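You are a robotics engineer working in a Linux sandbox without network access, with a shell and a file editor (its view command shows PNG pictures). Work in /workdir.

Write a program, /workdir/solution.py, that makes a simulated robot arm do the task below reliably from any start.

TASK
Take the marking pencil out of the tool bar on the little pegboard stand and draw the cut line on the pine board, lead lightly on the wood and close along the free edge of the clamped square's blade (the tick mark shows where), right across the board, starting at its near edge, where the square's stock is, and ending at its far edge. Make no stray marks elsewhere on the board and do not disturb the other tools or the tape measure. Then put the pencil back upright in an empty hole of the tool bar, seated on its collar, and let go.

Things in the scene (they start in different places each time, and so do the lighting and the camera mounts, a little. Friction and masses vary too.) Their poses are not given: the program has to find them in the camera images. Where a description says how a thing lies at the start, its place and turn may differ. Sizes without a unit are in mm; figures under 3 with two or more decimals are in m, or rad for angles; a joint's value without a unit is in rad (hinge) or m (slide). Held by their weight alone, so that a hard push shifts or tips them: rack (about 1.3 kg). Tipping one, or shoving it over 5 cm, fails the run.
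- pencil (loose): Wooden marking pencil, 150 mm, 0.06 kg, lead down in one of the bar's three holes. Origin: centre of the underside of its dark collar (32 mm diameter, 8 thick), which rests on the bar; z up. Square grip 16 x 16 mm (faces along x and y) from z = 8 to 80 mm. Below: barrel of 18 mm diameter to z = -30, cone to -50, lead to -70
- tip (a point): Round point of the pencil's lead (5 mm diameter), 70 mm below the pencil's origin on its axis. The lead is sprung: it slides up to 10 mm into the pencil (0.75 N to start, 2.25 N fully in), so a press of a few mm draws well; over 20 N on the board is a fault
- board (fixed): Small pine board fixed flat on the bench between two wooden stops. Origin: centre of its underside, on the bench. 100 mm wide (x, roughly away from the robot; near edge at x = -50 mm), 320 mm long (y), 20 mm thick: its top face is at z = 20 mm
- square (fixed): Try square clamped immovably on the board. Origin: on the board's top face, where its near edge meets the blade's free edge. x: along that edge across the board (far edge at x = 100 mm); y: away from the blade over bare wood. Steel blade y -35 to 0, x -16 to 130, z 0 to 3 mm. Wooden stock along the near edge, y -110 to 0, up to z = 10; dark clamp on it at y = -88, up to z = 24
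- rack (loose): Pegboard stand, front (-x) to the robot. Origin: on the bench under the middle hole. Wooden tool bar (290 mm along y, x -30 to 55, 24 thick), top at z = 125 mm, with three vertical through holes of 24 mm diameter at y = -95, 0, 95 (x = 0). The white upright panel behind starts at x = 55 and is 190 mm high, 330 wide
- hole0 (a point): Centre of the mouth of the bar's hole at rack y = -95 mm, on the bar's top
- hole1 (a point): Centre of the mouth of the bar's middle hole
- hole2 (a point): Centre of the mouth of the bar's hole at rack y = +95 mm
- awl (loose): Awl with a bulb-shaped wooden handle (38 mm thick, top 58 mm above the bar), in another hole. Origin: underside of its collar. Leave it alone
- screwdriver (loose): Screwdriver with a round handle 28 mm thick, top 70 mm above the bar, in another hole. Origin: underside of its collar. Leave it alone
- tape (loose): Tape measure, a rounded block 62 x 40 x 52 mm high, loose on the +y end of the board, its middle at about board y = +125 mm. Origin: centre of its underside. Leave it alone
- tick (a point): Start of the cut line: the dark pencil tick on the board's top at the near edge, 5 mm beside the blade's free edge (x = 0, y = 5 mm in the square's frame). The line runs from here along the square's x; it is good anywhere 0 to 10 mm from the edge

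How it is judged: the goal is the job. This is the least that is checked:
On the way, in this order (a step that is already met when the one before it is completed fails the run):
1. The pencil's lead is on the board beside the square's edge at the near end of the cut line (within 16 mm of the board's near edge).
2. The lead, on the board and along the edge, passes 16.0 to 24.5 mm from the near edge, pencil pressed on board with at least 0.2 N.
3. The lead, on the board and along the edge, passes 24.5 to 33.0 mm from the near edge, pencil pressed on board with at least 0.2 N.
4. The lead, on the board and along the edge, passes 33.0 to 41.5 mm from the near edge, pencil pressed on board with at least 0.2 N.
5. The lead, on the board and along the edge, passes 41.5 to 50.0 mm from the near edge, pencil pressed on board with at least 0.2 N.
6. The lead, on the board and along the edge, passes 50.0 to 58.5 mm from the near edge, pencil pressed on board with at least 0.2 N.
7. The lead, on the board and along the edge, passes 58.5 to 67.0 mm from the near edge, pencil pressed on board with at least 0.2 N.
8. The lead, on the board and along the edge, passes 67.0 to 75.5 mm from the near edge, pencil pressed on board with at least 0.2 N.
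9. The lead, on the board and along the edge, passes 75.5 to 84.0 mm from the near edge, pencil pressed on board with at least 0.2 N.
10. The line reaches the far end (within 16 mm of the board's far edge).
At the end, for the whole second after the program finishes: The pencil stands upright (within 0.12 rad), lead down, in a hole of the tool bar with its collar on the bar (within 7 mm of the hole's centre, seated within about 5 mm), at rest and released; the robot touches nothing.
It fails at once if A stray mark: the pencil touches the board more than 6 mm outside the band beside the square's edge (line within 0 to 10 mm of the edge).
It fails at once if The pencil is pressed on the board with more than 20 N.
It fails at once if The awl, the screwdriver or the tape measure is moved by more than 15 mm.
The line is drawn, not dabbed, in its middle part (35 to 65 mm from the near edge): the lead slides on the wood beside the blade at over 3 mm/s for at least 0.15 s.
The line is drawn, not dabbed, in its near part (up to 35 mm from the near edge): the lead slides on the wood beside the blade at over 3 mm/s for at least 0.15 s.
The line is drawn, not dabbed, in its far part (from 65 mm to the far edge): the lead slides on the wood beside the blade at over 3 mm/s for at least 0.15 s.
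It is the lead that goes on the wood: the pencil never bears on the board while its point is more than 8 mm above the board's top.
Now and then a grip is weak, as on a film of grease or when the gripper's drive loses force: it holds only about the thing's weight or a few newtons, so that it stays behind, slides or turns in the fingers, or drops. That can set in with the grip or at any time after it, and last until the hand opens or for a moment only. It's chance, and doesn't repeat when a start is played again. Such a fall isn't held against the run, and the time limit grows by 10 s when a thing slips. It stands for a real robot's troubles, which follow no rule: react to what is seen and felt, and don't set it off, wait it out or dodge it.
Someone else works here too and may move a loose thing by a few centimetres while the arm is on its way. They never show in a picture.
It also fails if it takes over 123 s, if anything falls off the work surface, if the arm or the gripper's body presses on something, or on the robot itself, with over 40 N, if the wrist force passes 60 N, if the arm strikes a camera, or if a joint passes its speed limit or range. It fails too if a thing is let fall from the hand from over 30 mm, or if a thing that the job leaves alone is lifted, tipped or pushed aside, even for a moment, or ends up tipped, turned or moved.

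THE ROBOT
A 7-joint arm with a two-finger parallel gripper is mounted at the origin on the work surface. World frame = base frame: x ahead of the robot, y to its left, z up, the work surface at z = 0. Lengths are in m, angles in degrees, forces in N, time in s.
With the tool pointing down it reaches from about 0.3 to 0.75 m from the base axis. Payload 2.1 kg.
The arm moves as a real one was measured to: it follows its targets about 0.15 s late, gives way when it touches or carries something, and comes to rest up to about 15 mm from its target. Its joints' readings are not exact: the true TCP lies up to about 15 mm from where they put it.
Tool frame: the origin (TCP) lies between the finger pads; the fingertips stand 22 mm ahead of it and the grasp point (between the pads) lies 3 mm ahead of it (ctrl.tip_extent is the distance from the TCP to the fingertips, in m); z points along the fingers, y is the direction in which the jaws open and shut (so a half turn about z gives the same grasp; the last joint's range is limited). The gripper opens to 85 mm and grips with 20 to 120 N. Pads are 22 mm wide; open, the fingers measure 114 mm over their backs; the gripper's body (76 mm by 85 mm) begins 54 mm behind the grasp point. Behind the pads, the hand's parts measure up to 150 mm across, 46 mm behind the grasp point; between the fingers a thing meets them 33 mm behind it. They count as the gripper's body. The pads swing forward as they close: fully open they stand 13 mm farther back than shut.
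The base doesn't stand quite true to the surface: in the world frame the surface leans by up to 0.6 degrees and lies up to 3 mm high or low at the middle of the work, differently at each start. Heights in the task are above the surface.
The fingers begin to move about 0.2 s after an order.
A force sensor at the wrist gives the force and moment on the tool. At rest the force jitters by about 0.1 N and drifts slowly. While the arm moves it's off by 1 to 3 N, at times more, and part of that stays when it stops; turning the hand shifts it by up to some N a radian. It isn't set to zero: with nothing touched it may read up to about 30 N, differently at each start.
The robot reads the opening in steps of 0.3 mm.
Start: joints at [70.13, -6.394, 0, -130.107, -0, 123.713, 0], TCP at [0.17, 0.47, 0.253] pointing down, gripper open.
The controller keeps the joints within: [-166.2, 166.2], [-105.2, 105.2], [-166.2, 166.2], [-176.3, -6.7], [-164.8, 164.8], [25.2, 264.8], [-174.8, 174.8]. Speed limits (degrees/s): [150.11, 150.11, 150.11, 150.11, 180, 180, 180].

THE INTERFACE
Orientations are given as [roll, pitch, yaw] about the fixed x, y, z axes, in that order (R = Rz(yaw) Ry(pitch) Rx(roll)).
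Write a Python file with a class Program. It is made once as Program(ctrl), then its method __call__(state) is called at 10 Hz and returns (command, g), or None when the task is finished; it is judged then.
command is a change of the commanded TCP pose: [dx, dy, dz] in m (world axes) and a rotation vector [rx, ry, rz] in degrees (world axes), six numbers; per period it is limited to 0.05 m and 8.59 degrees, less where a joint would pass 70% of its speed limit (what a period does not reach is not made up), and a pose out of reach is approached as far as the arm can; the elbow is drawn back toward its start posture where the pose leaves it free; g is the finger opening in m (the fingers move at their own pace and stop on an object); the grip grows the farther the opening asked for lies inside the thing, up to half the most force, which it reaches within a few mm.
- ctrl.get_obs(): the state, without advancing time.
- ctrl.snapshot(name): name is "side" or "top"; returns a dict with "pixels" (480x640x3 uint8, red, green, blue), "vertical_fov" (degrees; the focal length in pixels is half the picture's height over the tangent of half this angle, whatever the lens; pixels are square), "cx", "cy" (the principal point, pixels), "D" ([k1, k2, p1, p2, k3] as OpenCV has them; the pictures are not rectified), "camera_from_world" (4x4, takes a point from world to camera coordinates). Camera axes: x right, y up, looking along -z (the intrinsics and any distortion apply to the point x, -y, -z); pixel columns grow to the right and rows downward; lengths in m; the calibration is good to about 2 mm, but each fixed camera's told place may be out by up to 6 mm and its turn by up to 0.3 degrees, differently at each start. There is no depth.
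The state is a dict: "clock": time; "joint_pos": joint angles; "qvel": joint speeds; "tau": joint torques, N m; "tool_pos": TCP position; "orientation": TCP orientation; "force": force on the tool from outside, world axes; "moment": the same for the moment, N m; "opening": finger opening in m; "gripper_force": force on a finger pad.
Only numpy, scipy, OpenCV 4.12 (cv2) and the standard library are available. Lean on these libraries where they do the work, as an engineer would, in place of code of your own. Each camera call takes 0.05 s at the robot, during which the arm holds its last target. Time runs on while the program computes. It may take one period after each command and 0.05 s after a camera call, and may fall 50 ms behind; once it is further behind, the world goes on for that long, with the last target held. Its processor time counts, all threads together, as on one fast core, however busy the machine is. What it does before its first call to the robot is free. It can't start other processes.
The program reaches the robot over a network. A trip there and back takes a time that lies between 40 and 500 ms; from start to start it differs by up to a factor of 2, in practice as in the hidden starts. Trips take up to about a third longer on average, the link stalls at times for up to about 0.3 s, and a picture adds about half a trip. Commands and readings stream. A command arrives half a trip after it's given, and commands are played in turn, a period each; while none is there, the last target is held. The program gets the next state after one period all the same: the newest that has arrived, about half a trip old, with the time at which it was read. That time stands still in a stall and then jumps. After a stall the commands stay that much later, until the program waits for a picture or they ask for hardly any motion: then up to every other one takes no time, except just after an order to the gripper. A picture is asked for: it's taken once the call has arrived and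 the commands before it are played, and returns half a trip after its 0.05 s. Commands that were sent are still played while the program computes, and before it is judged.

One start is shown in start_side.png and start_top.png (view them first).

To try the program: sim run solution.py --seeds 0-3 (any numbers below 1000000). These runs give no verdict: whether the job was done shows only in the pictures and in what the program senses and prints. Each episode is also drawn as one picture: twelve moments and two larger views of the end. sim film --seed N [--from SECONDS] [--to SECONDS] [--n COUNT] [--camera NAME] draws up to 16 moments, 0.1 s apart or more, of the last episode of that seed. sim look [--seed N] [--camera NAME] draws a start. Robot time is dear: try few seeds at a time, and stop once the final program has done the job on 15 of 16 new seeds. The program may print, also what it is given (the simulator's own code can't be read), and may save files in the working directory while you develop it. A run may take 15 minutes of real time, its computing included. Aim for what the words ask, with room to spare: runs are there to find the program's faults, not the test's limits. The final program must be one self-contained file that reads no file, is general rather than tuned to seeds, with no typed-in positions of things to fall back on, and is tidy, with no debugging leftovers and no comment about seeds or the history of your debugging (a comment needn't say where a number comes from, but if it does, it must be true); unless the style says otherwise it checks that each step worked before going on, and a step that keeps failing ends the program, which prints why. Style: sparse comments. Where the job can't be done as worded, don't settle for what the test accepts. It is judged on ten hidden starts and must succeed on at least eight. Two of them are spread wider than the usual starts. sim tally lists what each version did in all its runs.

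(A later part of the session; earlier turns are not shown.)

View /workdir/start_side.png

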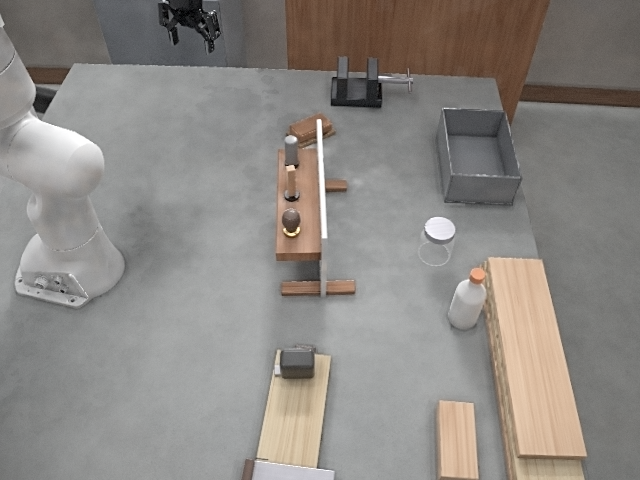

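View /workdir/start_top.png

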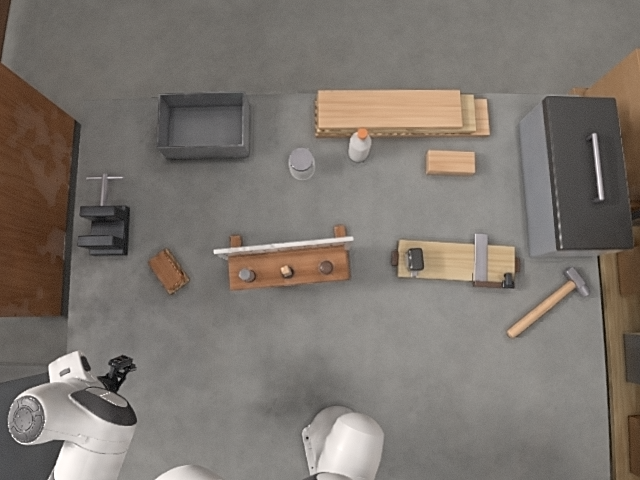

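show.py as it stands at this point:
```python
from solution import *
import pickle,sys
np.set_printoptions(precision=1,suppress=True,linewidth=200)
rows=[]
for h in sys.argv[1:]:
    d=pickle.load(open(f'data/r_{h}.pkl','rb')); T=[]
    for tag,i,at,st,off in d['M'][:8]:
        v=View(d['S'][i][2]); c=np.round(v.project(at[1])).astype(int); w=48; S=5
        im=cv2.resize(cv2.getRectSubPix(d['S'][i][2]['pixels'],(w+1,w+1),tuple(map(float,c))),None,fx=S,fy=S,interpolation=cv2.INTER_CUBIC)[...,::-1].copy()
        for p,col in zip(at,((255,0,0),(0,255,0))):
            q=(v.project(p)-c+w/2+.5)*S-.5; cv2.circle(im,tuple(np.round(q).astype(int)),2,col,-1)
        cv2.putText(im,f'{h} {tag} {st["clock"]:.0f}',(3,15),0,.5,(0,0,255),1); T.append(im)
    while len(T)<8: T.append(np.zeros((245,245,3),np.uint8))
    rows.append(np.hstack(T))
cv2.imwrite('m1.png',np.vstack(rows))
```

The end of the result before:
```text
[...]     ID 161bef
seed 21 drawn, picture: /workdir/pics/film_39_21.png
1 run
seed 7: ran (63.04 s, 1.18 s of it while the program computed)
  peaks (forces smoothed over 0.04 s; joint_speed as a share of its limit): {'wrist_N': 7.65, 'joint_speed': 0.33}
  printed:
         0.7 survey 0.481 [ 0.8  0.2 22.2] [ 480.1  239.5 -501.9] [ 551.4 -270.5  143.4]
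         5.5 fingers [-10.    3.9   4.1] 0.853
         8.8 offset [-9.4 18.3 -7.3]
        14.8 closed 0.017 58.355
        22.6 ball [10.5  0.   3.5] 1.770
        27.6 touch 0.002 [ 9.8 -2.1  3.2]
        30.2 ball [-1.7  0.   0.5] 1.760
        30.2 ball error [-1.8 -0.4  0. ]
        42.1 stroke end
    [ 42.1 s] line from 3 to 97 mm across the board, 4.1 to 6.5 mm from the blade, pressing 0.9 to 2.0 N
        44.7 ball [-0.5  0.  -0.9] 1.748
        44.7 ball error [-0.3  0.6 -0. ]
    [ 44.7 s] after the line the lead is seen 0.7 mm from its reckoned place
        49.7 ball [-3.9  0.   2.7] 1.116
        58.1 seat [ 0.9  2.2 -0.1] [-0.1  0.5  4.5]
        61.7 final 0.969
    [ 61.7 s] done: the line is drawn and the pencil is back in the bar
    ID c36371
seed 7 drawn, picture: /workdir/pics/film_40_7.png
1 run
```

```bash
cd /workdir && wc -l work.py solution.py && cat work.py | sed -n 1,520p
```

```bash
cd /workdir && cat work.py | sed -n '521,$p'
```

```bash
cd /workdir && python3 show.py 981cb9; sim tally
```

```text
  1094 work.py
  1079 solution.py
  2173 total
"""Take the pencil from the tool bar, draw the cut line along the square, put the pencil back.

The top camera finds the things. The side camera then places the fingers or the lead relative to
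them, across its line of sight, and a light touch supplies the missing depth.
"""
from collections import deque

import cv2
import numpy as np
from scipy.spatial.transform import Rotation as Rot

DT = 0.1
X, Y, Z = np.eye(3)
BAR_Z, PANEL_X, PANEL_Z = 0.125, 0.059, 0.190
BOARD_Z, BLADE_Z = 0.020, 0.023
HOLES_Y = (-0.095, 0.0, 0.095)
BALL_R = 0.0025     # the "ball" is the centre of the lead's round point
BALL_DROP = 0.0675  # from the collar's underside to the ball
LEAD_TRAVEL = 0.010
PADS = 0.003 * Z
FINGERTIPS = 0.022 * Z
GRIP_HEIGHT = 0.058
OPEN = 0.055
LINE_Y, LINE_X0, LINE_X1, PRESS = 0.006, 0.0035, 0.097, 0.005
SLANT = np.radians(54)       # the hand's tilt when it takes the pencil off the bench
REST_SLOPE = np.radians(7)   # roughly, of a pencil lying on its collar and butt
LAST_REGRIP, LAST_START = 62, 90  # s; latest times to go for a fresh grip and to begin drawing

RACK_EDGES = [((-30, -145, 125), (-30, 145, 125)), ((-30, -145, 125), (55, -145, 125)),
              ((-30, 145, 125), (55, 145, 125)), ((55, -165, 190), (55, 165, 190)),
              ((63, -165, 190), (63, 165, 190))]
RACK_END_EDGES = [((-30, -145, 101), (55, -145, 101)), ((-30, -145, 125), (55, -145, 125))]
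BOARD_EDGES = [((-50, -160, 20), (-50, 160, 20)), ((50, -160, 20), (50, 160, 20)),
               ((-50, -160, 20), (50, -160, 20)), ((-50, 160, 20), (50, 160, 20))]
SQUARE_EDGES = [((0, 0, 23), (130, 0, 23)), ((0, -35, 23), (130, -35, 23)),
                ((130, 0, 23), (130, -35, 23)), ((0, 0, 30), (0, -70, 30)),
                ((100, -40, 20), (100, -100, 20))]
BOARD_BESIDE_SQUARE = [((0, 5, 20), (0, 80, 20)), ((100, 5, 20), (100, 80, 20))]


class Failure(Exception):
    """The job cannot go on."""


class Slipped(Exception):
    """The pencil has shifted in the fingers."""


class Dropped(Exception):
    """The pencil has left the fingers."""


class RackMoved(Exception):
    """The rack is no longer where it was seen."""


def unit(v):
    return v / np.linalg.norm(v, axis=-1, keepdims=True)


def turn(axis, angle):
    return Rot.from_rotvec(angle * axis).as_matrix()


def pointing_down(yaw):
    return turn(Z, yaw) @ turn(X, np.pi)


def place(pose, pts):
    """World coordinates of points of a thing standing at pose = (x, y, yaw)."""
    return np.asarray(pts, float) @ turn(Z, pose[2]).T + [pose[0], pose[1], 0.0]


def local(pose, pts):
    return (np.asarray(pts, float) - [pose[0], pose[1], 0.0]) @ turn(Z, pose[2])


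def grid(x0, x1, y0, y1, z, step):
    x, y = np.meshgrid(np.arange(x0, x1, step), np.arange(y0, y1, step), indexing="ij")
    return np.stack([x, y, np.full_like(x, z)], -1)


# ---------------------------------------------------------------- vision

def lookup(image, uv):
    flat = uv.reshape(-1, uv.shape[-2], 2).astype(np.float32)
    out = cv2.remap(image, flat, None, cv2.INTER_LINEAR, borderMode=cv2.BORDER_REPLICATE)
    return out.reshape(uv.shape[:-1] + image.shape[2:])


class View:
    """One picture with its camera model."""

    def __init__(self, shot):
        self.lab = cv2.cvtColor(np.asarray(shot["pixels"], np.float32) / 255, cv2.COLOR_RGB2Lab)
        self.smooth = cv2.GaussianBlur(self.lab, (0, 0), 0.7)
        self.light = np.log(self.smooth[..., 0] + 8)
        self.size = np.array(self.lab.shape[1::-1])
        self.focal = self.size[1] / 2 / np.tan(np.radians(shot["vertical_fov"]) / 2)
        self.centre = np.array([shot["cx"], shot["cy"]])
        self.D = np.asarray(shot["D"], float)
        T = np.diag([1.0, -1, -1, 1]) @ np.asarray(shot["camera_from_world"])
        self.R, self.eye = T[:3, :3], -T[:3, :3].T @ T[:3, 3]

    def project(self, pts):
        c = (np.asarray(pts) - self.eye) @ self.R.T
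        x, y = c[..., 0] / c[..., 2], c[..., 1] / c[..., 2]
        k1, k2, p1, p2, k3 = self.D
        r = np.minimum(x * x + y * y, 2.0)
        s = 1 + r * (k1 + r * (k2 + r * k3))
        u = x * s + 2 * p1 * x * y + p2 * (r + 2 * x * x)
        v = y * s + 2 * p2 * x * y + p1 * (r + 2 * y * y)
        return np.stack([u, v], -1) * self.focal + self.centre

    def sees(self, pts, margin=2):
        uv = self.project(pts)
        return np.all((uv > margin) & (uv < self.size - 1 - margin), -1)

    def sample(self, image, pts):
        return lookup(image, self.project(pts))

    def ray(self, point):
        return unit(point - self.eye)

    def across(self, point, shift):
        """The part of a shift at this point that the camera can see."""
        ray = self.ray(point)
        return shift - ray * (ray @ shift)

    def wood(self):
        """Soft mask of wood, in light or shade."""
        L, a, b = np.moveaxis(self.lab, -1, 0)
        a, b = a - np.median(a[::4, ::4]), b - np.median(b[::4, ::4])
        return np.clip((np.hypot(a, b) / (L + 16) - 0.06) / 0.08, 0, 1) * (b > 0)


def search(view, patches, yaws=range(-48, 49, 4), step=0.005, count=3):
    """The best (score, pose) pairs within reach for a pattern of (image, weight, x0, x1, y0, y1, z) patches."""
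    area = (0.1, 0.9, -0.8, 0.8)
    planes = [view.sample(p[0], grid(*area, p[6], step)) for p in patches]
    cells = grid(*area, 0, step)
    half = step * (4 + int(np.abs([p[2:6] for p in patches]).max() / step))
    window = grid(-half, half + step / 2, -half, half + step / 2, 0, step)
    totals = []
    for yaw in np.radians(yaws):
        x, y, _ = np.moveaxis(window @ turn(Z, yaw), -1, 0)
        total = -9 * np.float32(np.linalg.norm(cells, axis=-1) > 0.82)
        for plane, (_, weight, x0, x1, y0, y1, _) in zip(planes, patches):
            k = ((x > x0) & (x < x1) & (y > y0) & (y < y1)).astype(np.float32)
            total += cv2.filter2D(plane, -1, k * np.float32(weight / k.sum()))
        totals.append(total)
    best, which, found = np.max(totals, 0), np.argmax(totals, 0), []
    for _ in range(count):
        i = np.unravel_index(best.argmax(), best.shape)
        found.append((best[i], np.array([*cells[i][:2], np.radians(yaws[which[i]])])))
        best[np.linalg.norm(cells - cells[i], axis=-1) < 0.08] = -9
    return found


def edge_points(edges, spacing=0.008):
    pts, dirs = [], []
    for a, b in np.asarray(edges, float) / 1000:
        n = max(2, int(np.linalg.norm(b - a) / spacing))
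        pts.append(np.linspace(a, b, n))
        dirs.append(np.tile(unit(b - a), (n, 1)))
    return np.vstack(pts), np.vstack(dirs)


def edge_contrast(view, pts, dirs, shifts):
    """Mean colour step across the edges for each shift, saturating at 1."""
    t = unit(view.project(pts + 0.002 * dirs) - view.project(pts))
    n = 0.7 * t[:, ::-1] * [1, -1]
    uv = view.project(pts + shifts[:, None])
    step = (lookup(view.smooth, uv + n) - lookup(view.smooth, uv - n)) * np.float32([1, 2, 2])
    step = np.linalg.norm(step, axis=-1)
    seen = view.sees(pts)
    return (step / (step + 12))[:, seen].sum(1) / max(seen.sum(), 20)


def fit_edges(view, edges, pose, reach, swing):
    """The pose near the given one whose edges best match the picture, and their contrast."""
    pts, dirs = edge_points(edges)
    for r, a, step in ((reach, swing, 0.002), (0.003, 0.012, 0.00075), (0.0008, 0.004, 0.0002)):
        shifts = grid(-r, r + step / 2, -r, r + step / 2, 0, step).reshape(-1, 3)
        best = (-1.0, pose)
        for yaw in pose[2] + np.linspace(-a, a, 2 * max(2, int(a / 0.015)) + 1):
            score = edge_contrast(view, place([*pose[:2], yaw], pts), dirs @ turn(Z, yaw).T, shifts)
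            i = score.argmax()
            if score[i] > best[0]:
                best = (score[i], np.array([*(pose[:2] + shifts[i, :2]), yaw]))
        pose = best[1]
    return pose, best[0]


def find_rack(top):
    wood = top.wood()
    white = np.clip((top.light - cv2.blur(top.light, (15, 15))) / 0.15, 0, 1) * (1 - wood)
    found = search(top, [(wood, 1, -0.03, 0.055, -0.145, 0.145, BAR_Z),
                         (wood, -0.7, -0.06, -0.035, -0.145, 0.145, BAR_Z),
                         (wood, -0.7, 0.055, 0.075, -0.165, 0.165, PANEL_Z),
                         (wood, -0.2, -0.03, 0.055, 0.15, 0.19, BAR_Z),
                         (wood, -0.2, -0.03, 0.055, -0.19, -0.15, BAR_Z),
                         (white, 0.5, 0.053, 0.065, -0.165, 0.165, PANEL_Z)])
    fits = [(score, *fit_edges(top, RACK_EDGES, pose, 0.012, 0.05)) for score, pose in found]
    return max(fits, key=lambda f: f[0] + 2 * f[2])[1:]


def rack_in_place(before, now, rack):
    """Compare two pictures at the rack's end nearest the camera, which the hand does not hide."""
    end = np.sign(local(rack, now.eye)[1])
    uv = now.project(place(rack, [(-0.035, end * 0.135, BAR_Z), (0.075, end * 0.135, BAR_Z),
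                                  (-0.035, end * 0.16, 0.05), (0.075, end * 0.16, 0.05)]))
    (x0, y0), (x1, y1), m = uv.min(0).astype(int), uv.max(0).astype(int), 8

    def edges(view):
        return np.sqrt(np.linalg.norm(np.dstack(np.gradient(view.smooth, axis=(0, 1))), axis=-1))

    match = cv2.matchTemplate(np.pad(edges(now), m)[y0:y1 + 2 * m, x0:x1 + 2 * m],
                              edges(before)[y0:y1, x0:x1], cv2.TM_CCOEFF_NORMED)
    _, best, _, at = cv2.minMaxLoc(match)
    return best > 0.5 and np.abs(np.subtract(at, m)).max() <= 1


def find_board(top):
    """The poses of the board and of the square on it, and their match."""
    wood = top.wood()
    found = search(top, [(wood, 0.5, 0.005, 0.095, 0.003, 0.035, BOARD_Z), (wood, 0.5, 0.02, 0.095, -0.1, -0.038, BOARD_Z),
                         (wood, -0.7, 0.005, 0.125, -0.032, -0.003, BLADE_Z),
                         (wood, -0.3, 0.105, 0.125, -0.1, 0.1, BOARD_Z), (wood, -0.3, -0.03, -0.005, 0.005, 0.1, BOARD_Z)],
                   count=2)
    fits = []
    for score, square in found:
        square, _ = fit_edges(top, SQUARE_EDGES + BOARD_BESIDE_SQUARE, square, 0.008, 0.09)
        middles = np.arange(-0.09, 0.09, 0.002)
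        pts, dirs = edge_points(BOARD_EDGES[2:])
        turned = turn(Z, square[2])
        board = [*place(square, [0.05, 0, 0])[:2], square[2]]
        shifts = np.outer(middles, turned[:, 1])
        strip = place(board, grid(-0.045, 0.045, -0.16, 0.16, BOARD_Z, 0.01).reshape(-1, 3))
        ends = edge_contrast(top, place(board, pts), dirs @ turned.T, shifts) + top.sample(wood, strip + shifts[:, None]).mean(1)
        board[:2] += shifts[ends.argmax(), :2]
        board, match = fit_edges(top, BOARD_EDGES, np.array(board), 0.004, 0.03)
        fits.append((score + 2 * match, board, square, match))
    return max(fits, key=lambda f: f[0])[1:]


def find_square(top, side):
    """The board's pose, the square's pose as the side camera sees it, and the weaker of two matches."""
    board, pose, _ = find_board(top)
    end = (0.16 - local(board, [*pose[:2], 0])[1]) * 1000
    edges = SQUARE_EDGES + [((0, 5, 20), (0, end, 20)), ((100, 5, 20), (100, end, 20))]
    pose, top_match = fit_edges(top, edges, np.array([*pose[:2], board[2]]), 0.004, 0.01)
    edges += [((0, end, 20), (20, end, 20)), ((80, end, 20), (100, end, 20))]
    seen, side_match = fit_edges(side, edges, pose, 0.026, 0.015)
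    return board, np.array([*seen[:2], (seen[2] + pose[2]) / 2]), min(top_match, side_match)


def pencil_scores(view, rack):
    """How much the handle above each hole looks like the pencil's pale wooden grip."""
    grips = place(rack, [[(0, y, BAR_Z + h) for h in np.linspace(0.05, 0.078, 8)] for y in HOLES_Y])
    L, a, b = np.moveaxis(view.sample(view.smooth, grips), -1, 0)
    return np.mean(np.clip(b - a, 0, 20) * np.clip(L / 50, 0, 1), 1)


def hole_portrait(view, mouth):
    """The colours of the upright strip in which a pencil standing in this hole would show."""
    across = unit(np.cross(view.ray(mouth), Z))
    strip = grid(-0.022, 0.023, -0.015, 0.07, 0, 0.001) @ [across, Z, Z]
    return view.sample(view.smooth, mouth + strip) * np.float32([1, 2, 2])


def likeness(portrait, reference):
    return cv2.matchTemplate(portrait, reference[5:-5, 6:-6], cv2.TM_CCOEFF_NORMED).max()


def find_fallen_pencil(top, empty):
    """Match and pose (x toward the butt) of a pencil lying where the earlier picture has none."""
    change = top.smooth - empty.smooth
    change -= np.median(change[::4, ::4], (0, 1))
    new = np.clip((np.linalg.norm(change * np.float32([0.4, 1, 1]), axis=-1) - 2.5) / 4, 0, 1)
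    wood = top.wood() * new
    dark = np.clip((empty.light - top.light) / 0.4, 0, 1)
    z = 0.018
    return search(top, [(wood, 0.6, 0.014, 0.078, -0.007, 0.007, z), (wood, 0.4, -0.042, -0.006, -0.007, 0.007, z),
                        (dark, 0.4, -0.001, 0.009, -0.015, 0.015, z), (wood, -0.3, -0.085, -0.06, -0.007, 0.007, z),
                        (wood, -0.4, -0.04, 0.08, 0.017, 0.027, z), (wood, -0.4, -0.04, 0.08, -0.027, -0.017, z)],
                  range(0, 360, 10), 0.004, 1)[0]


def find_fingertips(view, empty, guess, R, reach):
    """Shift from the guess to the shut fingertips, across the line of sight, and the match."""
    ray = view.ray(guess)
    near = -np.sign(ray @ R[:, 1]) * 6
    u = unit(np.cross(ray, Z))
    shifts = grid(-reach, reach, -reach, reach, 0, 0.0005).reshape(-1, 3) @ [u, np.cross(ray, u), ray]
    moved = view.project(guess + shifts) - view.project(guess)
    hand = np.clip((empty.light - view.light) / 0.35, 0, 1) * np.clip((48 - view.smooth[..., 0]) / 12, 0, 1)
    light = np.maximum(view.light, np.log(25))

    def sample(image, xs, ups):
        pts = np.array([(x, near, -h) for x in xs for h in ups]) / 1000
        return lookup(image, view.project(guess + pts @ R.T) + moved[:, None])

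    ups, across = (2, 5, 8, 11), (-7, -3.5, 0, 3.5, 7)
    sides = sum(np.tanh(sample(light, [14 * s], ups) - sample(light, [8 * s], ups)).mean(1) for s in (-1, 1))
    end = np.tanh(sample(light, across, [-4]) - sample(light, across, [4])).mean(1)
    filled = sample(hand, (-6, 0, 6), (5, 12, 20, 30, 45)).mean(1)
    ahead = sample(hand, (-12, -4, 4, 12), (-7, -14, -22)).mean(1)
    score = 0.25 * sides + 0.5 * end + 0.5 * (filled - ahead)
    best = score > score.max() - 0.02
    best &= np.linalg.norm(shifts - shifts[score.argmax()], axis=1) < 0.004
    return shifts[best].mean(0), score.max()


def lead_scores(view, empty, balls, pivot):
    """How much each ball position looks like a dark lead below a wooden cone and a dark collar."""
    up = unit(pivot - balls)
    ray = view.ray(balls)
    side = unit(np.cross(ray, up))
    ahead = np.cross(ray, side)
    front = np.cross(up, side)

    def sample(image, *shifts):
        return view.sample(image, np.stack([balls + s for s in shifts], 1))

    def darkness(light):
        heights = [h * up for h in (0.0, 0.003, 0.006)]
        lead = sample(light, *heights).mean(1)
        left, right = (sample(light, *[h + s * side for h in heights]).mean(1) for s in (-0.005, 0.005))
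        point, beyond = sample(light, -0.0008 * ahead, 0.004 * ahead).T
        around = np.minimum(np.minimum(left, right), beyond)
        return around - lead + 0.3 * (left + right - 2 * lead) + 0.5 * (beyond - point)

    light = np.log(np.maximum(cv2.GaussianBlur(view.lab[..., 0], (0, 0), 0.5), 10) + 8)
    shaft = sample(view.smooth, *[h * up + 0.004 * front for h in (0.028, 0.035, 0.042)]).mean(1)
    wood = np.clip((shaft[:, 2] - 0.5 * shaft[:, 1]) / 5, 0, 1) * np.clip(shaft[:, 0] / 30, 0, 1)
    rim = sample(view.smooth, *[h * up + 0.015 * front for h in (0.068, 0.071, 0.074)])
    collar = np.clip(1.5 - np.linalg.norm(rim[..., 1:], axis=-1).min(1) / 12, 0.3, 1)
    collar *= np.clip((75 - rim[..., 0].min(1)) / 30, 0.3, 1)
    return np.minimum(darkness(light), 1.5 * darkness(view.light - empty.light)) * wood * collar


def find_ball(view, empty, hand, R, pivot, guess, reach):
    """The ball in the hand's middle plane (tool coordinates), within reach of the guess, and the match."""
    for r, step in ((reach, 0.001), (0.0015, 0.0002)):
        tries = guess + grid(-r, r, -r, r, 0, step).reshape(-1, 3)[:, [0, 2, 1]]
        tries = tries[np.abs(np.linalg.norm(tries - pivot, axis=1) - 0.13) < 0.055]
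        score = lead_scores(view, empty, hand + tries @ R.T, hand + R @ pivot)
        guess = tries[score.argmax()]
    return guess, score.max()


# ---------------------------------------------------------------- arm

class Arm:
    """Moves a chosen point of the hand. Its motions are generators that yield one command a period."""

    # Modified Denavit-Hartenberg rows (a, d, alpha), and the flange's distance behind the TCP.
    LINKS = [(0, 0.333, 0), (0, 0, -90), (0, 0.316, 90), (0.0825, 0, 90), (-0.0825, 0.384, -90),
             (0, 0, 90), (0.088, 0, 90)]
    FLANGE = 0.1514
    # A stiffness, friction and sag model that reproduces the arm's measured resting errors.
    JOINT_STIFFNESS = np.diag([40.0, 30, 50, 25, 35, 25, 10])
    TOOL_STIFFNESS = np.diag([750.0, 750, 750, 15, 15, 15])
    FRICTION = 0.85 * np.array([0.35, 1.35, 0.3, 0.75, 0.6, 0.9, 0.4])
    SAG = 2.7

    def __init__(self, state):
        self.states = deque([state], 6)
        self.p, self.R = np.array(state["tool_pos"]), self.attitude()
        self.sent_p, self.sent_R = self.p + 0.002 * Z, self.R
        self.offset = np.zeros(3)  # true minus reported position, where the hand now works
        self.free_force = np.array(state["force"])
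        self.trim = np.zeros(3)
        self.push = np.zeros(7)    # side of its friction band on which each joint is driven
        self.point = FINGERTIPS
        self.grip = 0.0
        self.holding = False

    @property
    def state(self):
        return self.states[-1]

    def update(self, state):
        if state["clock"] > self.state["clock"]:
            self.states.append(state)

    def attitude(self, state=None):
        return Rot.from_euler("xyz", (state or self.state)["orientation"], degrees=True).as_matrix()

    def where(self, point=None, state=None):
        state = state or self.state
        return state["tool_pos"] + self.offset + self.attitude(state) @ (self.point if point is None else point)

    def target(self):
        return self.p + self.offset + self.R @ self.point

    def velocity(self):
        old = self.states[max(0, len(self.states) - 3)]
        return (self.where() - self.where(state=old)) / max(self.state["clock"] - old["clock"], 1e-3)

    def force(self, n=2):
        return np.mean([s["force"] for s in list(self.states)[-n:]], 0)

    def feels(self, rest_force, limit):
        return lambda: np.linalg.norm(self.force() - rest_force) > limit

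    def grip_weak(self):
        return self.holding and all(s["gripper_force"] < 25 for s in list(self.states)[-2:])

    def jacobians(self):
        R, origin, axes, origins = np.eye(3), np.zeros(3), [], []
        for (a, d, alpha), q in zip(self.LINKS, np.radians(self.state["joint_pos"])):
            origin = origin + a * R[:, 0]
            R = R @ turn(X, np.radians(alpha)) @ turn(Z, q)
            origin = origin + d * R[:, 2]
            axes.append(R[:, 2])
            origins.append(origin)
        tcp = self.state["tool_pos"]
        return [np.hstack([np.cross(axes, p - np.array(origins)), axes]).T
                for p in (tcp, tcp - self.FLANGE * R[:, 2])]

    def step(self, target, R, nudge=np.zeros(3)):
        """One period toward a target, leading it by as much as friction and sag hold the arm back."""
        p = target - self.offset - R @ self.point
        J, Jf = self.jacobians()
        twist = np.r_[p - self.p + nudge, Rot.from_matrix(R @ self.R.T).as_rotvec()]
        self.p, self.R, self.trim = p, R, np.clip(self.trim + nudge, -0.012, 0.012)
        self.push = np.clip(self.push + np.clip(np.linalg.pinv(J) @ twist / 0.001, -0.8, 0.8), -1, 1)
        stiffness = self.JOINT_STIFFNESS + Jf.T @ self.TOOL_STIFFNESS @ Jf
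        ahead = J @ np.linalg.solve(stiffness, self.FRICTION * self.push + self.SAG * Jf[2])
        p, R = p + self.trim + ahead[:3], turn(ahead[3:], 1) @ R
        command = np.r_[p - self.sent_p, Rot.from_matrix(R @ self.sent_R.T).as_rotvec(degrees=True)]
        self.sent_p, self.sent_R = p, R
        yield command, self.grip
        if self.holding and self.state["opening"] < 0.008:
            self.holding = False
            raise Dropped

    def wait(self, seconds):
        for _ in range(round(seconds / DT)):
            yield from self.step(self.target(), self.R)

    def rest(self, retry=True):
        """Wait until the arm is at rest at its target, making up once for motion that was cut short."""
        yield from self.wait(0.5)
        for _ in range(15):
            if np.linalg.norm(self.velocity()) < 0.003:
                break
            yield from self.wait(DT)
        miss = self.p - self.state["tool_pos"]
        twist = Rot.from_matrix(self.R @ self.attitude().T).as_rotvec()
        if np.linalg.norm(miss) < 0.02 and np.linalg.norm(twist) < 0.08:
            return
        if not retry or self.feels(self.free_force, 10)():
            raise Failure("the arm cannot get to its target")
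        for _ in range(8):
            self.sent_p, self.sent_R = self.sent_p - miss / 8, turn(twist, -1 / 8) @ self.sent_R
            yield from self.wait(DT)
        yield from self.rest(retry=False)

    def travel(self, *waypoints, R=None, speed=0.25):
        """Sweep smoothly through free space, rounding the corners."""
        R0, R = self.R, self.R if R is None else R
        spin = Rot.from_matrix(R @ R0.T).as_rotvec()
        corners = np.array([self.target(), *waypoints])
        knots = np.r_[0, np.cumsum(np.linalg.norm(np.diff(corners, axis=0), axis=1) + 1e-6)]
        n = int(np.ceil(max(knots[-1] / speed, np.linalg.norm(spin) / 1.0, 0.2) / DT))
        path = np.stack([np.interp(np.linspace(0, knots[-1], n + 1), knots, c) for c in corners.T], 1)
        table = np.pad(np.c_[path, np.linspace(0, 1, n + 1)], ((4, 4), (0, 0)), "edge")
        for i in range(1, n + 5):
            row = table[i:i + 5].mean(0)
            yield from self.step(row[:3], turn(spin, row[3]) @ R0)

    def slide(self, end, speed, stop=lambda: False, give=None):
        """Follow a straight line, steering back onto it. Returns whether stop() ended the motion.

        With give, the force read when free, the line gives way to any push from the side.
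        """
        start = self.target()
        length = np.linalg.norm(end - start)
        along = (end - start) / max(length, 1e-9)
        done, v = 0.0, 0.0
        while done < length:
            v = min(speed, v + max(speed / 4, 0.004), np.sqrt(0.3 * (length - done)))
            done = min(length, done + v * DT)
            error = start - self.where()
            error -= along * (along @ error)
            steer = 0.9 * (self.velocity() @ along > 0.3 * speed)
            if give is not None:
                push = self.force() - give
                push -= along * (along @ push)
                size = np.linalg.norm(push)
                if size > 0.8:
                    start, steer = start + DT * 0.003 * min(size - 0.8, 3) * push / size, 0
            yield from self.step(start + along * done, self.R, steer * DT * error)
            if stop():
                return True
        return False

    def settle(self, tolerance, timeout=2.5):
        yield from self.rest()
        for _ in range(round(timeout / DT)):
            error = self.target() - self.where()
            if np.linalg.norm(error) < tolerance:
                break
            yield from self.step(self.target(), self.R, 0.8 * DT * error)

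    def touch(self, end, force, rest_force, speed=0.011, stop=lambda: False, give=None):
        """Slide toward end until something holds the hand up. Returns the point's place then, or None."""
        def blocked():
            stalled = self.velocity()[2] > -0.3 * speed
            return self.force()[2] - rest_force[2] > force and stalled or self.feels(rest_force, 8)()

        yield from self.slide(end, speed, lambda: blocked() or stop(), give)
        for _ in range(7):
            if blocked():
                contact = self.where()
                yield from self.step(contact, self.R)
                return contact
```

```text
            yield from self.wait(DT)
        return None

    def close(self):
        """Close the fingers. Returns whether they hold something of the pencil's thickness."""
        self.grip = 0.0
        before = self.state["opening"]
        for _ in range(25):
            yield from self.wait(DT)
            openings = [s["opening"] for s in list(self.states)[-2:]]
            if openings[-1] < before - 0.008 and np.ptp(openings) < 0.0005:
                break
        self.holding = 0.013 < self.state["opening"] < 0.0235
        return self.holding

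    def release(self):
        self.grip, self.holding, self.point = OPEN, False, PADS
        for _ in range(25):
            yield from self.wait(DT)
            if self.state["opening"] > 0.04:
                return
        raise Failure("the fingers do not open")


# ---------------------------------------------------------------- job

class Program:
    def __init__(self, ctrl):
        self.ctrl = ctrl
        self.arm = None
        self.rack_offset = None
        self.drawn = False
        self.aslant = False

    def __call__(self, state):
        if self.arm is None:
            self.arm = Arm(state)
            self.home = np.array(state["tool_pos"])
            self.job = self.run()
        self.arm.update(state)
        return next(self.job, None)

    def look(self, name="side"):
        shot = self.ctrl.snapshot(name)
        self.arm.update(self.ctrl.get_obs())
        return View(shot)

    def say(self, text):
        print(f"[{self.arm.state['clock']:5.1f} s] {text}")

    def run(self):
        try:
            self.survey()
            for _ in range(7):
                try:
                    yield from self.work()
                except RackMoved:
                    yield from self.find_rack_again()
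                    self.rack_offset = None
                except Dropped:
                    yield from self.recover()
                if self.drawn and not self.arm.holding:
                    self.say("done: the line is drawn and the pencil is back in the bar")
                    return
            raise Failure("the pencil keeps slipping or the rack keeps moving")
        except Failure as why:
            self.say(f"giving up: {why}")

    def work(self):
        arm = self.arm
        if not arm.holding:
            if arm.state["clock"] > LAST_START - 8:
                raise Failure("no time is left to draw the line")
            yield from self.pick()
        if not self.drawn and arm.state["clock"] < LAST_START:
            try:
                yield from self.draw()
            except Slipped as why:
                self.drawn = False
                self.say(f"the pencil slipped: {why}")
                yield from arm.slide(arm.target() + 0.02 * Z, 0.03)
                if LAST_REGRIP < arm.state["clock"] < LAST_START and not arm.grip_weak():
                    return
        yield from self.put_back()
        if self.drawn or not (yield from self.regrip()):
            yield from self.withdraw()

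    # -- finding things

    def survey(self):
        for _ in range(3):
            top, side = self.look("top"), self.look()
            self.board, self.square, match = find_square(top, side)
            if match > 0.3 and self.read_rack(top, side):
                scores = pencil_scores(top, self.rack_top) + pencil_scores(side, self.rack)
                self.dbg('survey', match, scores, self.rack, self.square)
                if scores.max() > 4 + 1.5 * np.median(scores):
                    self.hole = scores.argmax()
                    self.portrait = hole_portrait(side, self.at_hole(0))
                    return
        raise Failure("cannot make out the rack, the pencil and the square")

    def read_rack(self, top, side):
        self.rack_top, top_match = find_rack(top)
        self.rack, side_match = fit_edges(side, RACK_EDGES + RACK_END_EDGES, self.rack_top, 0.024, 0.015)
        self.top, self.side = top, side
        self.plan_lane()
        return min(top_match, side_match) > 0.3

    def check_rack(self):
        side = self.look()
        if not rack_in_place(self.side, side, self.rack):
            raise RackMoved
        return side

    def stand_clear(self):
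        """Rise, and swing back toward the start, out of the cameras' way."""
        arm = self.arm
        x, y, z = arm.target()
        yield from arm.travel([x, y, max(z, 0.27)])
        yield from arm.travel([0.42, np.clip(y, -0.1, 0.3), 0.27], [self.home[0] + 0.04, self.home[1], 0.27],
                              R=pointing_down(0), speed=0.35)
        yield from arm.rest()

    def find_rack_again(self):
        self.say("the rack has been moved")
        yield from self.stand_clear()
        if not any(self.read_rack(self.look("top"), self.look()) for _ in range(3)):
            raise Failure("lost sight of the rack")

    def at_hole(self, height, x=0.0, y=0.0):
        return place(self.rack, [x, HOLES_Y[self.hole] + y, BAR_Z + height])

    def pencil_in_hole(self, side):
        match = likeness(hole_portrait(side, self.at_hole(0)), self.portrait)
        self.dbg('final', match, view=side, at=[self.at_hole(0.04), self.at_hole(0)])
        return match > 0.76

    def in_view(self, point):
        """The point, moved as far as needed into the side picture."""
        for _ in range(40):
            if self.side.sees(point, 16):
                break
            point = point + 0.005 * unit(self.side.R[2] * [1, 1, 0])
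        return point

    def sight_ball(self, view, reach=None):
        """The ball's place in the hand as this picture has it, or None if it is not seen."""
        arm = self.arm
        for r, least in [(0.016, 0.6)] + [(reach, 0.7)] * (reach is not None):
            ball, match = find_ball(view, self.side, arm.where(np.zeros(3)), arm.attitude(), self.pivot, self.ball, r)
            self.dbg('ball', ball - self.ball, match, view=view, at=[arm.where(self.ball), arm.where(ball)])
            if match > least and np.abs(ball - self.ball).max() < r - 0.002:
                return ball
        return None

    def backdrop_costs(self, spots):
        """How dark and how cluttered the side picture is behind each spot."""
        patch = grid(-0.03, 0.031, -0.04, 0.041, 0, 0.004).reshape(-1, 3)
        lab = self.side.sample(self.side.smooth, spots[:, None] + patch)
        return np.clip((45 - lab[..., 0]) / 15, 0, 1).mean(1), np.linalg.norm(lab.std(1), axis=-1) / 10

    def plan_lane(self):
        """Lay out the way in front of the rack: well away from it, yet not too near the base."""
        self.end = np.sign(local(self.rack, [*self.square[:2], 0])[1])
        ys = np.linspace(-0.2, 0.2, 9)
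        self.front = next((x for x in (-0.13, -0.115, -0.1, -0.085)
                           if np.linalg.norm(place(self.rack, [(x, y, 0) for y in ys]), axis=1).min() > 0.33), -0.07)

    def lookouts(self):
        """Spots in front of the rack, best first, where the lead shows against plain bench."""
        x = -0.06 if self.aslant else self.front
        spots = np.array([self.at_hole(0.04, x, self.end * y) for y in np.arange(0, 0.2, 0.025)])
        return spots[np.argsort(sum(self.backdrop_costs(spots)) + 0.04 * np.arange(len(spots)))]

    # -- taking the pencil

    def locate_hand(self):
        """Find the hand's offset at the rack by sighting the shut fingers and touching the panel's top."""
        arm = self.arm
        arm.grip, arm.point = 0.0, FINGERTIPS
        ys = np.linspace(-0.12, 0.12, 9)
        spots = place(self.rack, [(PANEL_X, y, PANEL_Z + 0.032) for y in ys])
        spots = spots[np.argsort(self.backdrop_costs(spots)[0] + 1.5 * np.abs(ys - HOLES_Y[self.hole]))]
        ray = self.side.ray(spots[0])
        way = [np.r_[arm.target()[:2], max(arm.target()[2], 0.24)], spots[0] + [-0.06, 0, 0.035], spots[0] + 0.03 * Z]
        yield from arm.travel(*way, R=pointing_down(np.arctan2(-ray[0], ray[1])), speed=0.3)
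        for spot in spots[:3]:
            yield from arm.travel(spot, speed=0.1)
            yield from arm.rest()
            side = self.check_rack()
            shift, match = find_fingertips(side, self.side, arm.where(), arm.attitude(), 0.026)
            self.dbg('fingers', shift, match, view=side, at=[arm.where(), arm.where() + shift])
            if match < 0.55:
                continue
            arm.offset = arm.offset + shift
            ray, rest_force = side.ray(arm.where()), arm.force(4)
            yield from arm.travel(spot - 0.01 * Z, speed=0.05)
            contact = yield from arm.touch(spot - 0.055 * Z, 2.0, rest_force)
            if contact is not None:
                arm.offset = arm.offset + ray * (PANEL_Z - contact[2]) / ray[2]
            yield from arm.travel(np.r_[arm.target()[:2], spot[2] + 0.005], speed=0.1)
            if contact is not None and np.linalg.norm(arm.offset) < 0.036:
                self.rack_offset = arm.offset
                self.dbg('offset', arm.offset)
                return
            arm.offset = np.zeros(3)
        raise Failure("cannot locate the hand at the rack")

    def pick(self):
        arm = self.arm
        for _ in range(3):
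            if self.rack_offset is None:
                yield from self.locate_hand()
            arm.point, arm.grip, arm.offset = PADS, OPEN, self.rack_offset
            above = self.at_hole(0.113)
            if np.linalg.norm(arm.target() - above) > 0.15:
                yield from arm.travel(above + 0.02 * Z, R=pointing_down(self.rack[2]))
            yield from arm.travel(above, R=pointing_down(self.rack[2]), speed=0.15)
            yield from arm.rest()
            self.check_rack()
            bump = arm.feels(arm.force(4), 3.5)
            if ((yield from arm.slide(self.at_hole(0.085), 0.025, bump))
                    or (yield from arm.slide(self.at_hole(GRIP_HEIGHT), 0.04, bump))):
                self.say("the fingers met something on the way down")
            else:
                yield from arm.settle(0.002, 1.5)
                self.check_rack()
                if (yield from self.take()):
                    return
            yield from arm.travel(above + 0.02 * Z)
            self.rack_offset = None
        raise Failure("cannot get hold of the pencil")

    def take(self):
        """Close on the grip and draw the pencil out of its hole. A grip that fails in the hole is renewed."""
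        arm = self.arm
        for _ in range(3):
            if not (yield from arm.close()):
                yield from arm.release()
                return False
            self.dbg('closed', arm.state["opening"], arm.state["gripper_force"])
            self.hold(Z, arm.where()[2] - BAR_Z)
            seat = arm.target()
            if not (yield from arm.slide(seat + 0.055 * Z, 0.06, arm.grip_weak)):
                yield from arm.travel(self.at_hole(0.045), speed=0.12)
                return True
            self.say("the grip is weak: gripping again")
            arm.holding = False
            yield from arm.slide(seat + 0.002 * Z, 0.04, arm.feels(arm.free_force, 7))
            yield from arm.wait(0.3)
            yield from arm.release()
            yield from arm.travel(self.at_hole(GRIP_HEIGHT), speed=0.04)
            yield from arm.rest()
        return False

    def regrip(self):
        """Take the pencil again just after setting it down, if the hand is well placed for that."""
        arm = self.arm
        if self.axis[2] < 0.98 or arm.state["clock"] > LAST_START:
            return False
        yield from arm.travel(self.at_hole(GRIP_HEIGHT), R=pointing_down(self.rack[2]), speed=0.05)
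        yield from arm.settle(0.003, 1.0)
        return (yield from self.take())

    def hold(self, axis, height, aslant=False):
        """Note how the pencil lies in the hand: its direction, and the grip's height above the collar's underside."""
        self.axis, self.aslant = axis, aslant
        self.pivot = FINGERTIPS if aslant else PADS
        self.arm.point = self.ball = self.pivot + (height + BALL_DROP) * axis

    def upright(self, yaw):
        """The hand's attitude that holds the pencil upright."""
        return pointing_down(yaw) @ turn(Y, -np.arctan2(self.axis[0], self.axis[2]))

    def route(self, to_board):
        """The ball's way on from here: over bare bench in front of the rack, past its end, to above the blade."""
        way = np.array([self.at_hole(0.04, self.front), place(self.rack, [self.front, self.end * 0.2, 0.15]),
                        place(self.square, [0.04, -0.01, 0.13])])[::1 if to_board else -1]
        here = self.arm.target()
        way = way[np.linalg.norm(way - here, axis=1).argmin():]
        return [np.r_[here[:2], max(here[2], 0.13)], *way]

    def carry(self, way, goal, R):
        """Carry the pencil along a way. A hand aslant would fold the arm too far, so it stays upright until the end."""
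        arm = self.arm
        if self.aslant and way:
            yield from arm.travel(way[0], R=pointing_down(self.rack[2]))
            yield from arm.travel(*way[1:], goal + 0.03 * Z)
            way = []
        yield from arm.travel(*way, goal, R=R)

    # -- drawing

    def draw(self):
        arm = self.arm
        along, away = turn(Z, self.square[2]).T[:2]
        spot = place(self.square, [0.05, -0.02, BLADE_Z + BALL_R])
        ray = self.side.ray(spot)
        # Lean away from the blade, far enough for the camera to see the lead past the hand.
        lean = np.clip(np.radians(37) - np.arctan2(ray @ away, -ray[2]), np.radians(8), np.radians(20))
        R = turn(along, -lean) @ self.upright(self.square[2])
        self.check_grip()
        yield from self.carry(self.route(True), self.in_view(spot) - 0.055 * ray, R)
        yield from arm.rest()
        self.check_grip()
        if self.sight_lead(self.look(), 0.04 if self.aslant else 0.028) is None:
            raise Slipped("the lead is far from its place")
        if not (yield from self.touch_lead(spot, ray)):
            raise Slipped("it gave way on the blade")

        press = PRESS * R @ self.axis
        start, end = (place(self.square, [x, LINE_Y, BOARD_Z + BALL_R]) + press for x in (LINE_X0, LINE_X1))
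        clear = 0.019 * Z
        error = yield from self.ball_error(start + clear + 0.03 * along)
        if abs(error @ along) > 0.006 or abs(error @ away) > 0.0037:
            raise Slipped("the lead shifted on the blade")
        arm.offset = arm.offset + error
        rest_force = arm.force(4)
        yield from arm.travel(start + clear + 0.03 * along, speed=0.06)
        yield from arm.slide(start + clear, 0.04)
        yield from arm.settle(0.0012, 1.5)
        self.check_grip()
        yield from self.stroke(start, end, rest_force)
        self.drawn = True
        yield from arm.slide(end + clear, 0.05)
        error = yield from self.ball_error(end + clear - 0.025 * along)
        if abs(error @ along) > 0.006:
            raise Slipped("it turned in the fingers while drawing")
        self.say(f"after the line the lead is seen {1000 * np.linalg.norm(error):.1f} mm from its reckoned place")

    def stroke(self, start, end, rest_force):
        arm = self.arm
        caught, axis, track = arm.feels(rest_force, 7), arm.R @ self.axis, []

        def watch():
            tip = arm.where() + axis * (BOARD_Z + BALL_R - arm.where()[2]) / axis[2]
            track.append([*local(self.square, tip)[:2] * 1000, arm.force()[2] - rest_force[2]])
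            return caught() or arm.grip_weak()

        stopped = yield from arm.slide(start, 0.012, caught)
        yield from arm.rest()
        stopped = stopped or (yield from arm.slide(end, 0.014, watch))
        self.check_grip()
        if stopped:
            raise Slipped("the lead caught on the way")
        yield from arm.rest()
        watch()
        x, y, press = np.transpose(track)
        if np.percentile(press, 10) < 0.3:
            raise Slipped("the lead was not felt on the wood")
        if x[0] > 10 or x[-1] < 90 or y.max() > 9.5:
            raise Slipped("the lead strayed from the line")
        self.dbg('stroke end')
        self.say(f"line from {x[0]:.0f} to {x[-1]:.0f} mm across the board, {y.min():.1f} to {y.max():.1f} mm "
                 f"from the blade, pressing {press.min():.1f} to {press.max():.1f} N")

    def check_grip(self):
        if self.arm.grip_weak():
            raise Slipped("the grip has gone weak")

    def sight_lead(self, view, limit):
        """Correct the offset across the line of sight. Returns that line, or None if the lead is not near."""
        arm = self.arm
        ball = self.sight_ball(view, 0.05)
        if ball is None:
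            return None
        shift, ray = view.across(arm.where(ball), arm.where(ball) - arm.where()), view.ray(arm.where(ball))
        if np.linalg.norm(shift) > limit:
            return None
        arm.offset = arm.offset + shift
        return ray

    def touch_lead(self, spot, ray):
        """Correct the offset along the line of sight by following that line until the lead is pushed fully in."""
        arm = self.arm
        rest_force = arm.force(4)
        yield from arm.travel(spot - 0.045 * ray, speed=0.1)
        yield from arm.slide(spot - 0.01 * ray, 0.035, arm.feels(rest_force, 3))
        contact = yield from arm.touch(spot + 0.045 * ray, 3.3, rest_force, stop=arm.grip_weak)
        if contact is not None:
            depth = spot[2] + LEAD_TRAVEL * (arm.R @ self.axis)[2] - contact[2]
            arm.offset = arm.offset + ray * depth / ray[2]
            self.dbg('touch', depth, arm.offset - self.rack_offset)
        yield from arm.travel(arm.where() + 0.022 * Z, speed=0.1)
        return contact is not None

    def ball_error(self, hover):
        """Hover over clean wood and return the level shift from the ball's expected place to the seen one."""
        arm = self.arm
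        yield from arm.travel(self.in_view(hover), speed=0.07)
        yield from arm.rest()
        view = self.look()
        ball = self.sight_ball(view)
        if ball is None:
            raise Slipped("the lead is not where it should be")
        shift, ray = arm.where(ball) - arm.where(), view.ray(arm.where(ball))
        self.dbg('ball error', (shift - ray * shift[2] / ray[2]) @ turn(Z, self.square[2]))
        return shift - ray * shift[2] / ray[2]

    # -- putting the pencil back

    def put_back(self):
        arm = self.arm
        if not self.aslant:
            arm.offset = self.rack_offset
        way = self.route(False)[:-1]
        for attempt in range(4):
            try:
                yield from self.carry(way, self.lookouts()[attempt], self.upright(self.rack[2]))
                way = []
                if (yield from self.aim(attempt)):
                    if (yield from self.insert()):
                        break
                    self.say("the pencil did not go in")
                    yield from arm.slide(np.r_[arm.target()[:2], BAR_Z + 0.04], 0.05)
                    way = [self.at_hole(0.04, -0.07)]
            except RackMoved:
                yield from self.find_rack_again()
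                way = [self.at_hole(0.12, self.front)]
        else:
            raise Failure("cannot get the pencil into the hole")
        yield from arm.release()

    def withdraw(self):
        """Leave the pencil and check that it stands in its hole."""
        arm = self.arm
        yield from arm.travel(arm.target() - 0.06 * arm.R[:, 2], speed=0.12)
        yield from arm.travel(np.r_[arm.target()[:2], BAR_Z + 0.13], self.at_hole(0.15, -0.08),
                              R=pointing_down(self.rack[2]))
        yield from arm.rest()
        if not self.pencil_in_hole(self.look()):
            raise Dropped

    def aim(self, attempt):
        """Check how the pencil now lies in the hand, and bring it in front of its hole."""
        arm = self.arm
        yield from arm.rest()
        view = self.check_rack()
        if self.aslant:
            sight = self.sight_lead(view, 0.04)
            if sight is None:
                return False
        else:
            ball = self.sight_ball(view, 0.085)
            if ball is None and attempt < 2:
                return False
            if ball is not None and (attempt or not self.drawn or np.linalg.norm(ball - self.ball) > 0.011):
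                self.hold(unit(ball - PADS), np.linalg.norm(ball - PADS) - BALL_DROP)
            sight = view.ray(arm.where())
        lane = local(self.rack, arm.target())[0]
        yield from arm.travel(self.at_hole(0.04, lane), self.at_hole(0.035, -0.05), R=self.upright(self.rack[2]), speed=0.2)
        if self.aslant or attempt > 1:
            yield from self.touch_lead(self.at_hole(BALL_R) + 0.027 * unit(sight * [1, 1, 0]), sight)
        return True

    def insert(self):
        arm = self.arm
        yield from arm.travel(self.at_hole(0.03), self.at_hole(0.015), speed=0.12)
        yield from arm.settle(0.003, 1.0)
        self.check_rack()
        rest_force = arm.force(4)
        seat = BAR_Z - BALL_DROP

        def down_to(z):
            return np.r_[arm.target()[:2], z]

        if not (yield from arm.slide(down_to(BAR_Z - 0.012), 0.022, arm.feels(rest_force, 3))):
            yield from arm.slide(down_to(seat + 0.01), 0.028, arm.feels(rest_force, 3.5), rest_force)
        contact = yield from arm.touch(down_to(seat - 0.014), 2.0, rest_force, give=rest_force)
        self.dbg('seat', contact is not None and local(self.rack, contact) - [0, HOLES_Y[self.hole], BAR_Z - BALL_DROP], arm.force() - rest_force)
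        return contact is None or contact[2] < seat + 0.01

    # -- after a drop

    def recover(self):
        """Find the pencil after it has left the fingers; if it is not in its hole, pick it up."""
        arm = self.arm
        self.say("the pencil left the fingers")
        yield from arm.release()
        for _ in range(3):
            yield from self.stand_clear()
            empty, top, side = self.top, self.look("top"), self.look()
            if not rack_in_place(self.side, side, self.rack):
                self.read_rack(top, side)
                self.top = empty
            if self.pencil_in_hole(side):
                return
            match, pose = find_fallen_pencil(top, self.top)
            self.dbg('fallen', match, pose, view=top, at=[place(pose, [.05, 0, .018]), place(pose, [0, 0, .018])])
            if match < 0.5:
                raise Failure("cannot find the fallen pencil")
            pose[:2] += (self.rack - self.rack_top)[:2]
            try:
                if (yield from self.fetch(pose)):
                    return
            except Dropped:
                self.say("the pencil left the fingers again")
            yield from arm.release()
        raise Failure("cannot pick the fallen pencil up")

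    def room(self, pose, height):
        """The open hand's margin to the rack, the tape and its reach when it takes the lying pencil at this height."""
        hand = place(pose, [(height, y, 0) for y in (-0.045, 0, 0.045)])
        x, y, _ = local(self.rack, hand).T
        rack = np.hypot(np.maximum(-0.035 - x, 0), np.maximum(np.abs(y) - 0.165, 0))
        tape = np.linalg.norm(hand - place(self.board, [0, 0.125, 0]), axis=1) - 0.025
        radius = np.linalg.norm(hand[1])
        return min(rack.min(), tape.min(), radius - 0.27, 0.8 - radius)

    def bare_spot(self):
        """A clear stretch of bench in front of the rack, at a comfortable reach."""
        spots = grid(-0.24, -0.15, -0.4, 0.4, 0, 0.02).reshape(-1, 3)
        patch = grid(-0.07, 0.071, -0.15, 0.151, 0, 0.01).reshape(-1, 3)
        clutter = self.top.sample(self.top.wood(), place(self.rack, spots[:, None] + patch)).mean(1)
        spots = place(self.rack, spots)
        return spots[np.argmin(2 * clutter + np.abs(np.linalg.norm(spots, axis=1) - 0.41) + 0.1 * np.abs(spots[:, 1]))]

    def fetch(self, pose):
        """Lift the lying pencil, lay it on bare bench, and grip it there aslant so that it can be held upright."""
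        arm = self.arm
        on_grip, on_barrel = 0.047, -0.022
        height = max((on_grip, on_barrel), key=lambda h: min(self.room(pose, h), 0.05))
        if self.room(pose, height) < 0.03:
            raise Failure("the pencil lies out of reach, or too close to the rack or the tape measure")
        grasp = place(pose, [height, 0, 0])
        floor = BOARD_Z * np.all(np.abs(local(self.board, grasp)[:2]) < [0.06, 0.17])
        bearing = np.arctan2(grasp[1], grasp[0])
        wrist = np.clip((pose[2] - bearing + np.pi) % (2 * np.pi) - np.pi, -2.9, 2.9)
        arm.point, arm.offset = FINGERTIPS, self.rack_offset
        yield from arm.travel([0.4, np.clip(grasp[1], -0.1, 0.3), 0.25], grasp + 0.24 * Z,
                              R=pointing_down(0.7 * (bearing + wrist)), speed=0.35)
        yield from arm.travel(grasp + (floor + 0.038) * Z, R=pointing_down(bearing + wrist))
        if not (yield from self.grip_at_floor(floor, 0.006)):
            return False

        spot, heading = self.bare_spot(), self.rack[2] + np.copysign(np.pi / 2, wrist)
        aside = place(self.rack, np.minimum(local(self.rack, grasp), [-0.14, np.inf, 0]))
        yield from arm.travel(grasp + 0.1 * Z, aside + 0.1 * Z, speed=0.2)
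        yield from arm.travel(spot + 0.1 * Z, spot + 0.028 * Z, R=pointing_down(heading))
        if (yield from self.feel_floor(0.0)) is None:
            return False
        yield from arm.release()
        arm.point, arm.grip = FINGERTIPS, 0.082
        spot = place([*spot[:2], heading], [on_grip - height, 0, 0])
        yield from arm.travel(np.r_[arm.target()[:2], 0.025], spot + 0.03 * Z,
                              R=pointing_down(heading) @ turn(Y, -SLANT), speed=0.1)
        if not (yield from self.grip_at_floor(0.004, 0.01)):
            return False
        yield from arm.travel(spot + 0.12 * Z, speed=0.2)
        yield from arm.travel(spot + 0.24 * Z, R=pointing_down(self.rack[2]))
        self.hold(turn(Y, SLANT - REST_SLOPE) @ -X, on_grip, aslant=True)
        return True

    def feel_floor(self, floor):
        """Lower the fingertips until they meet a floor expected at this height. Returns their place, or None."""
        arm = self.arm
        yield from arm.rest()
        xy, rest_force = arm.target()[:2], arm.force(4)
        speed = np.interp(np.linalg.norm(xy), (0.3, 0.5), (0.007, 0.014))  # the arm is stiffer near its base
        yield from arm.slide(np.r_[xy, floor + 0.012], 2.5 * speed, arm.feels(rest_force, 3))
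        return (yield from arm.touch(np.r_[xy, floor - 0.03], 2.0, rest_force, speed))

    def grip_at_floor(self, floor, swing):
        """Touch the floor, rise by as much as the pads will swing down in closing, and close."""
        contact = yield from self.feel_floor(floor)
        self.dbg('floor', contact)
        if contact is None:
            return False
        yield from self.arm.travel(contact + swing * Z, speed=0.06)
        return (yield from self.arm.close())

    def dbg(self, *a, **k):
        pass
```

```text
versions 1-8: 28 runs
version 9, dev.py: 1 runs, on seeds 3; peak wrist force 12 N, highest fall 106 mm, largest shift of a thing to be left alone 3 mm
version 10, dev.py: 1 runs, on seeds 15; peak wrist force 16 N, highest fall 121 mm, largest shift of a thing to be left alone 1 mm
version 11, dev.py: 1 runs, on seeds 16; peak wrist force 61 N, highest fall 141 mm, largest shift of a thing to be left alone 0 mm
version 12, dev.py: 1 runs, on seeds 17; peak wrist force 11 N, highest fall 6 mm, largest shift of a thing to be left alone 2 mm
version 13, dev.py: 1 runs, on seeds 16; peak wrist force 23 N, highest fall 141 mm, largest shift of a thing to be left alone 22 mm
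version 14, dev.py: 1 runs, on seeds 18; peak wrist force 8 N, highest fall 83 mm, largest shift of a thing to be left alone 1 mm
version 15, dev.py: 1 runs, on seeds 19; peak wrist force 9 N, highest fall 0 mm, largest shift of a thing to be left alone 0 mm
version 16, dev.py: 1 runs, on seeds 18; peak wrist force 18 N, highest fall 89 mm, largest shift of a thing to be left alone 11 mm
version 17, dev.py: 1 runs, on seeds 16; peak wrist force 37 N, highest fall 142 mm, largest shift of a thing to be left alone 2 mm
version 18, dev.py: 1 runs, on seeds 20; peak wrist force 12 N, highest fall 123 mm, largest shift of a thing to be left alone 0 mm
version 19, dev.py: 1 runs, on seeds 21; peak wrist force 18 N, highest fall 107 mm, largest shift of a thing to be left alone 1 mm
version 20, dev.py: 1 runs, on seeds 7; peak wrist force 8 N, highest fall 0 mm, largest shift of a thing to be left alone 0 mm
The program as it stands hasn't run.
```

View /workdir/m1.png

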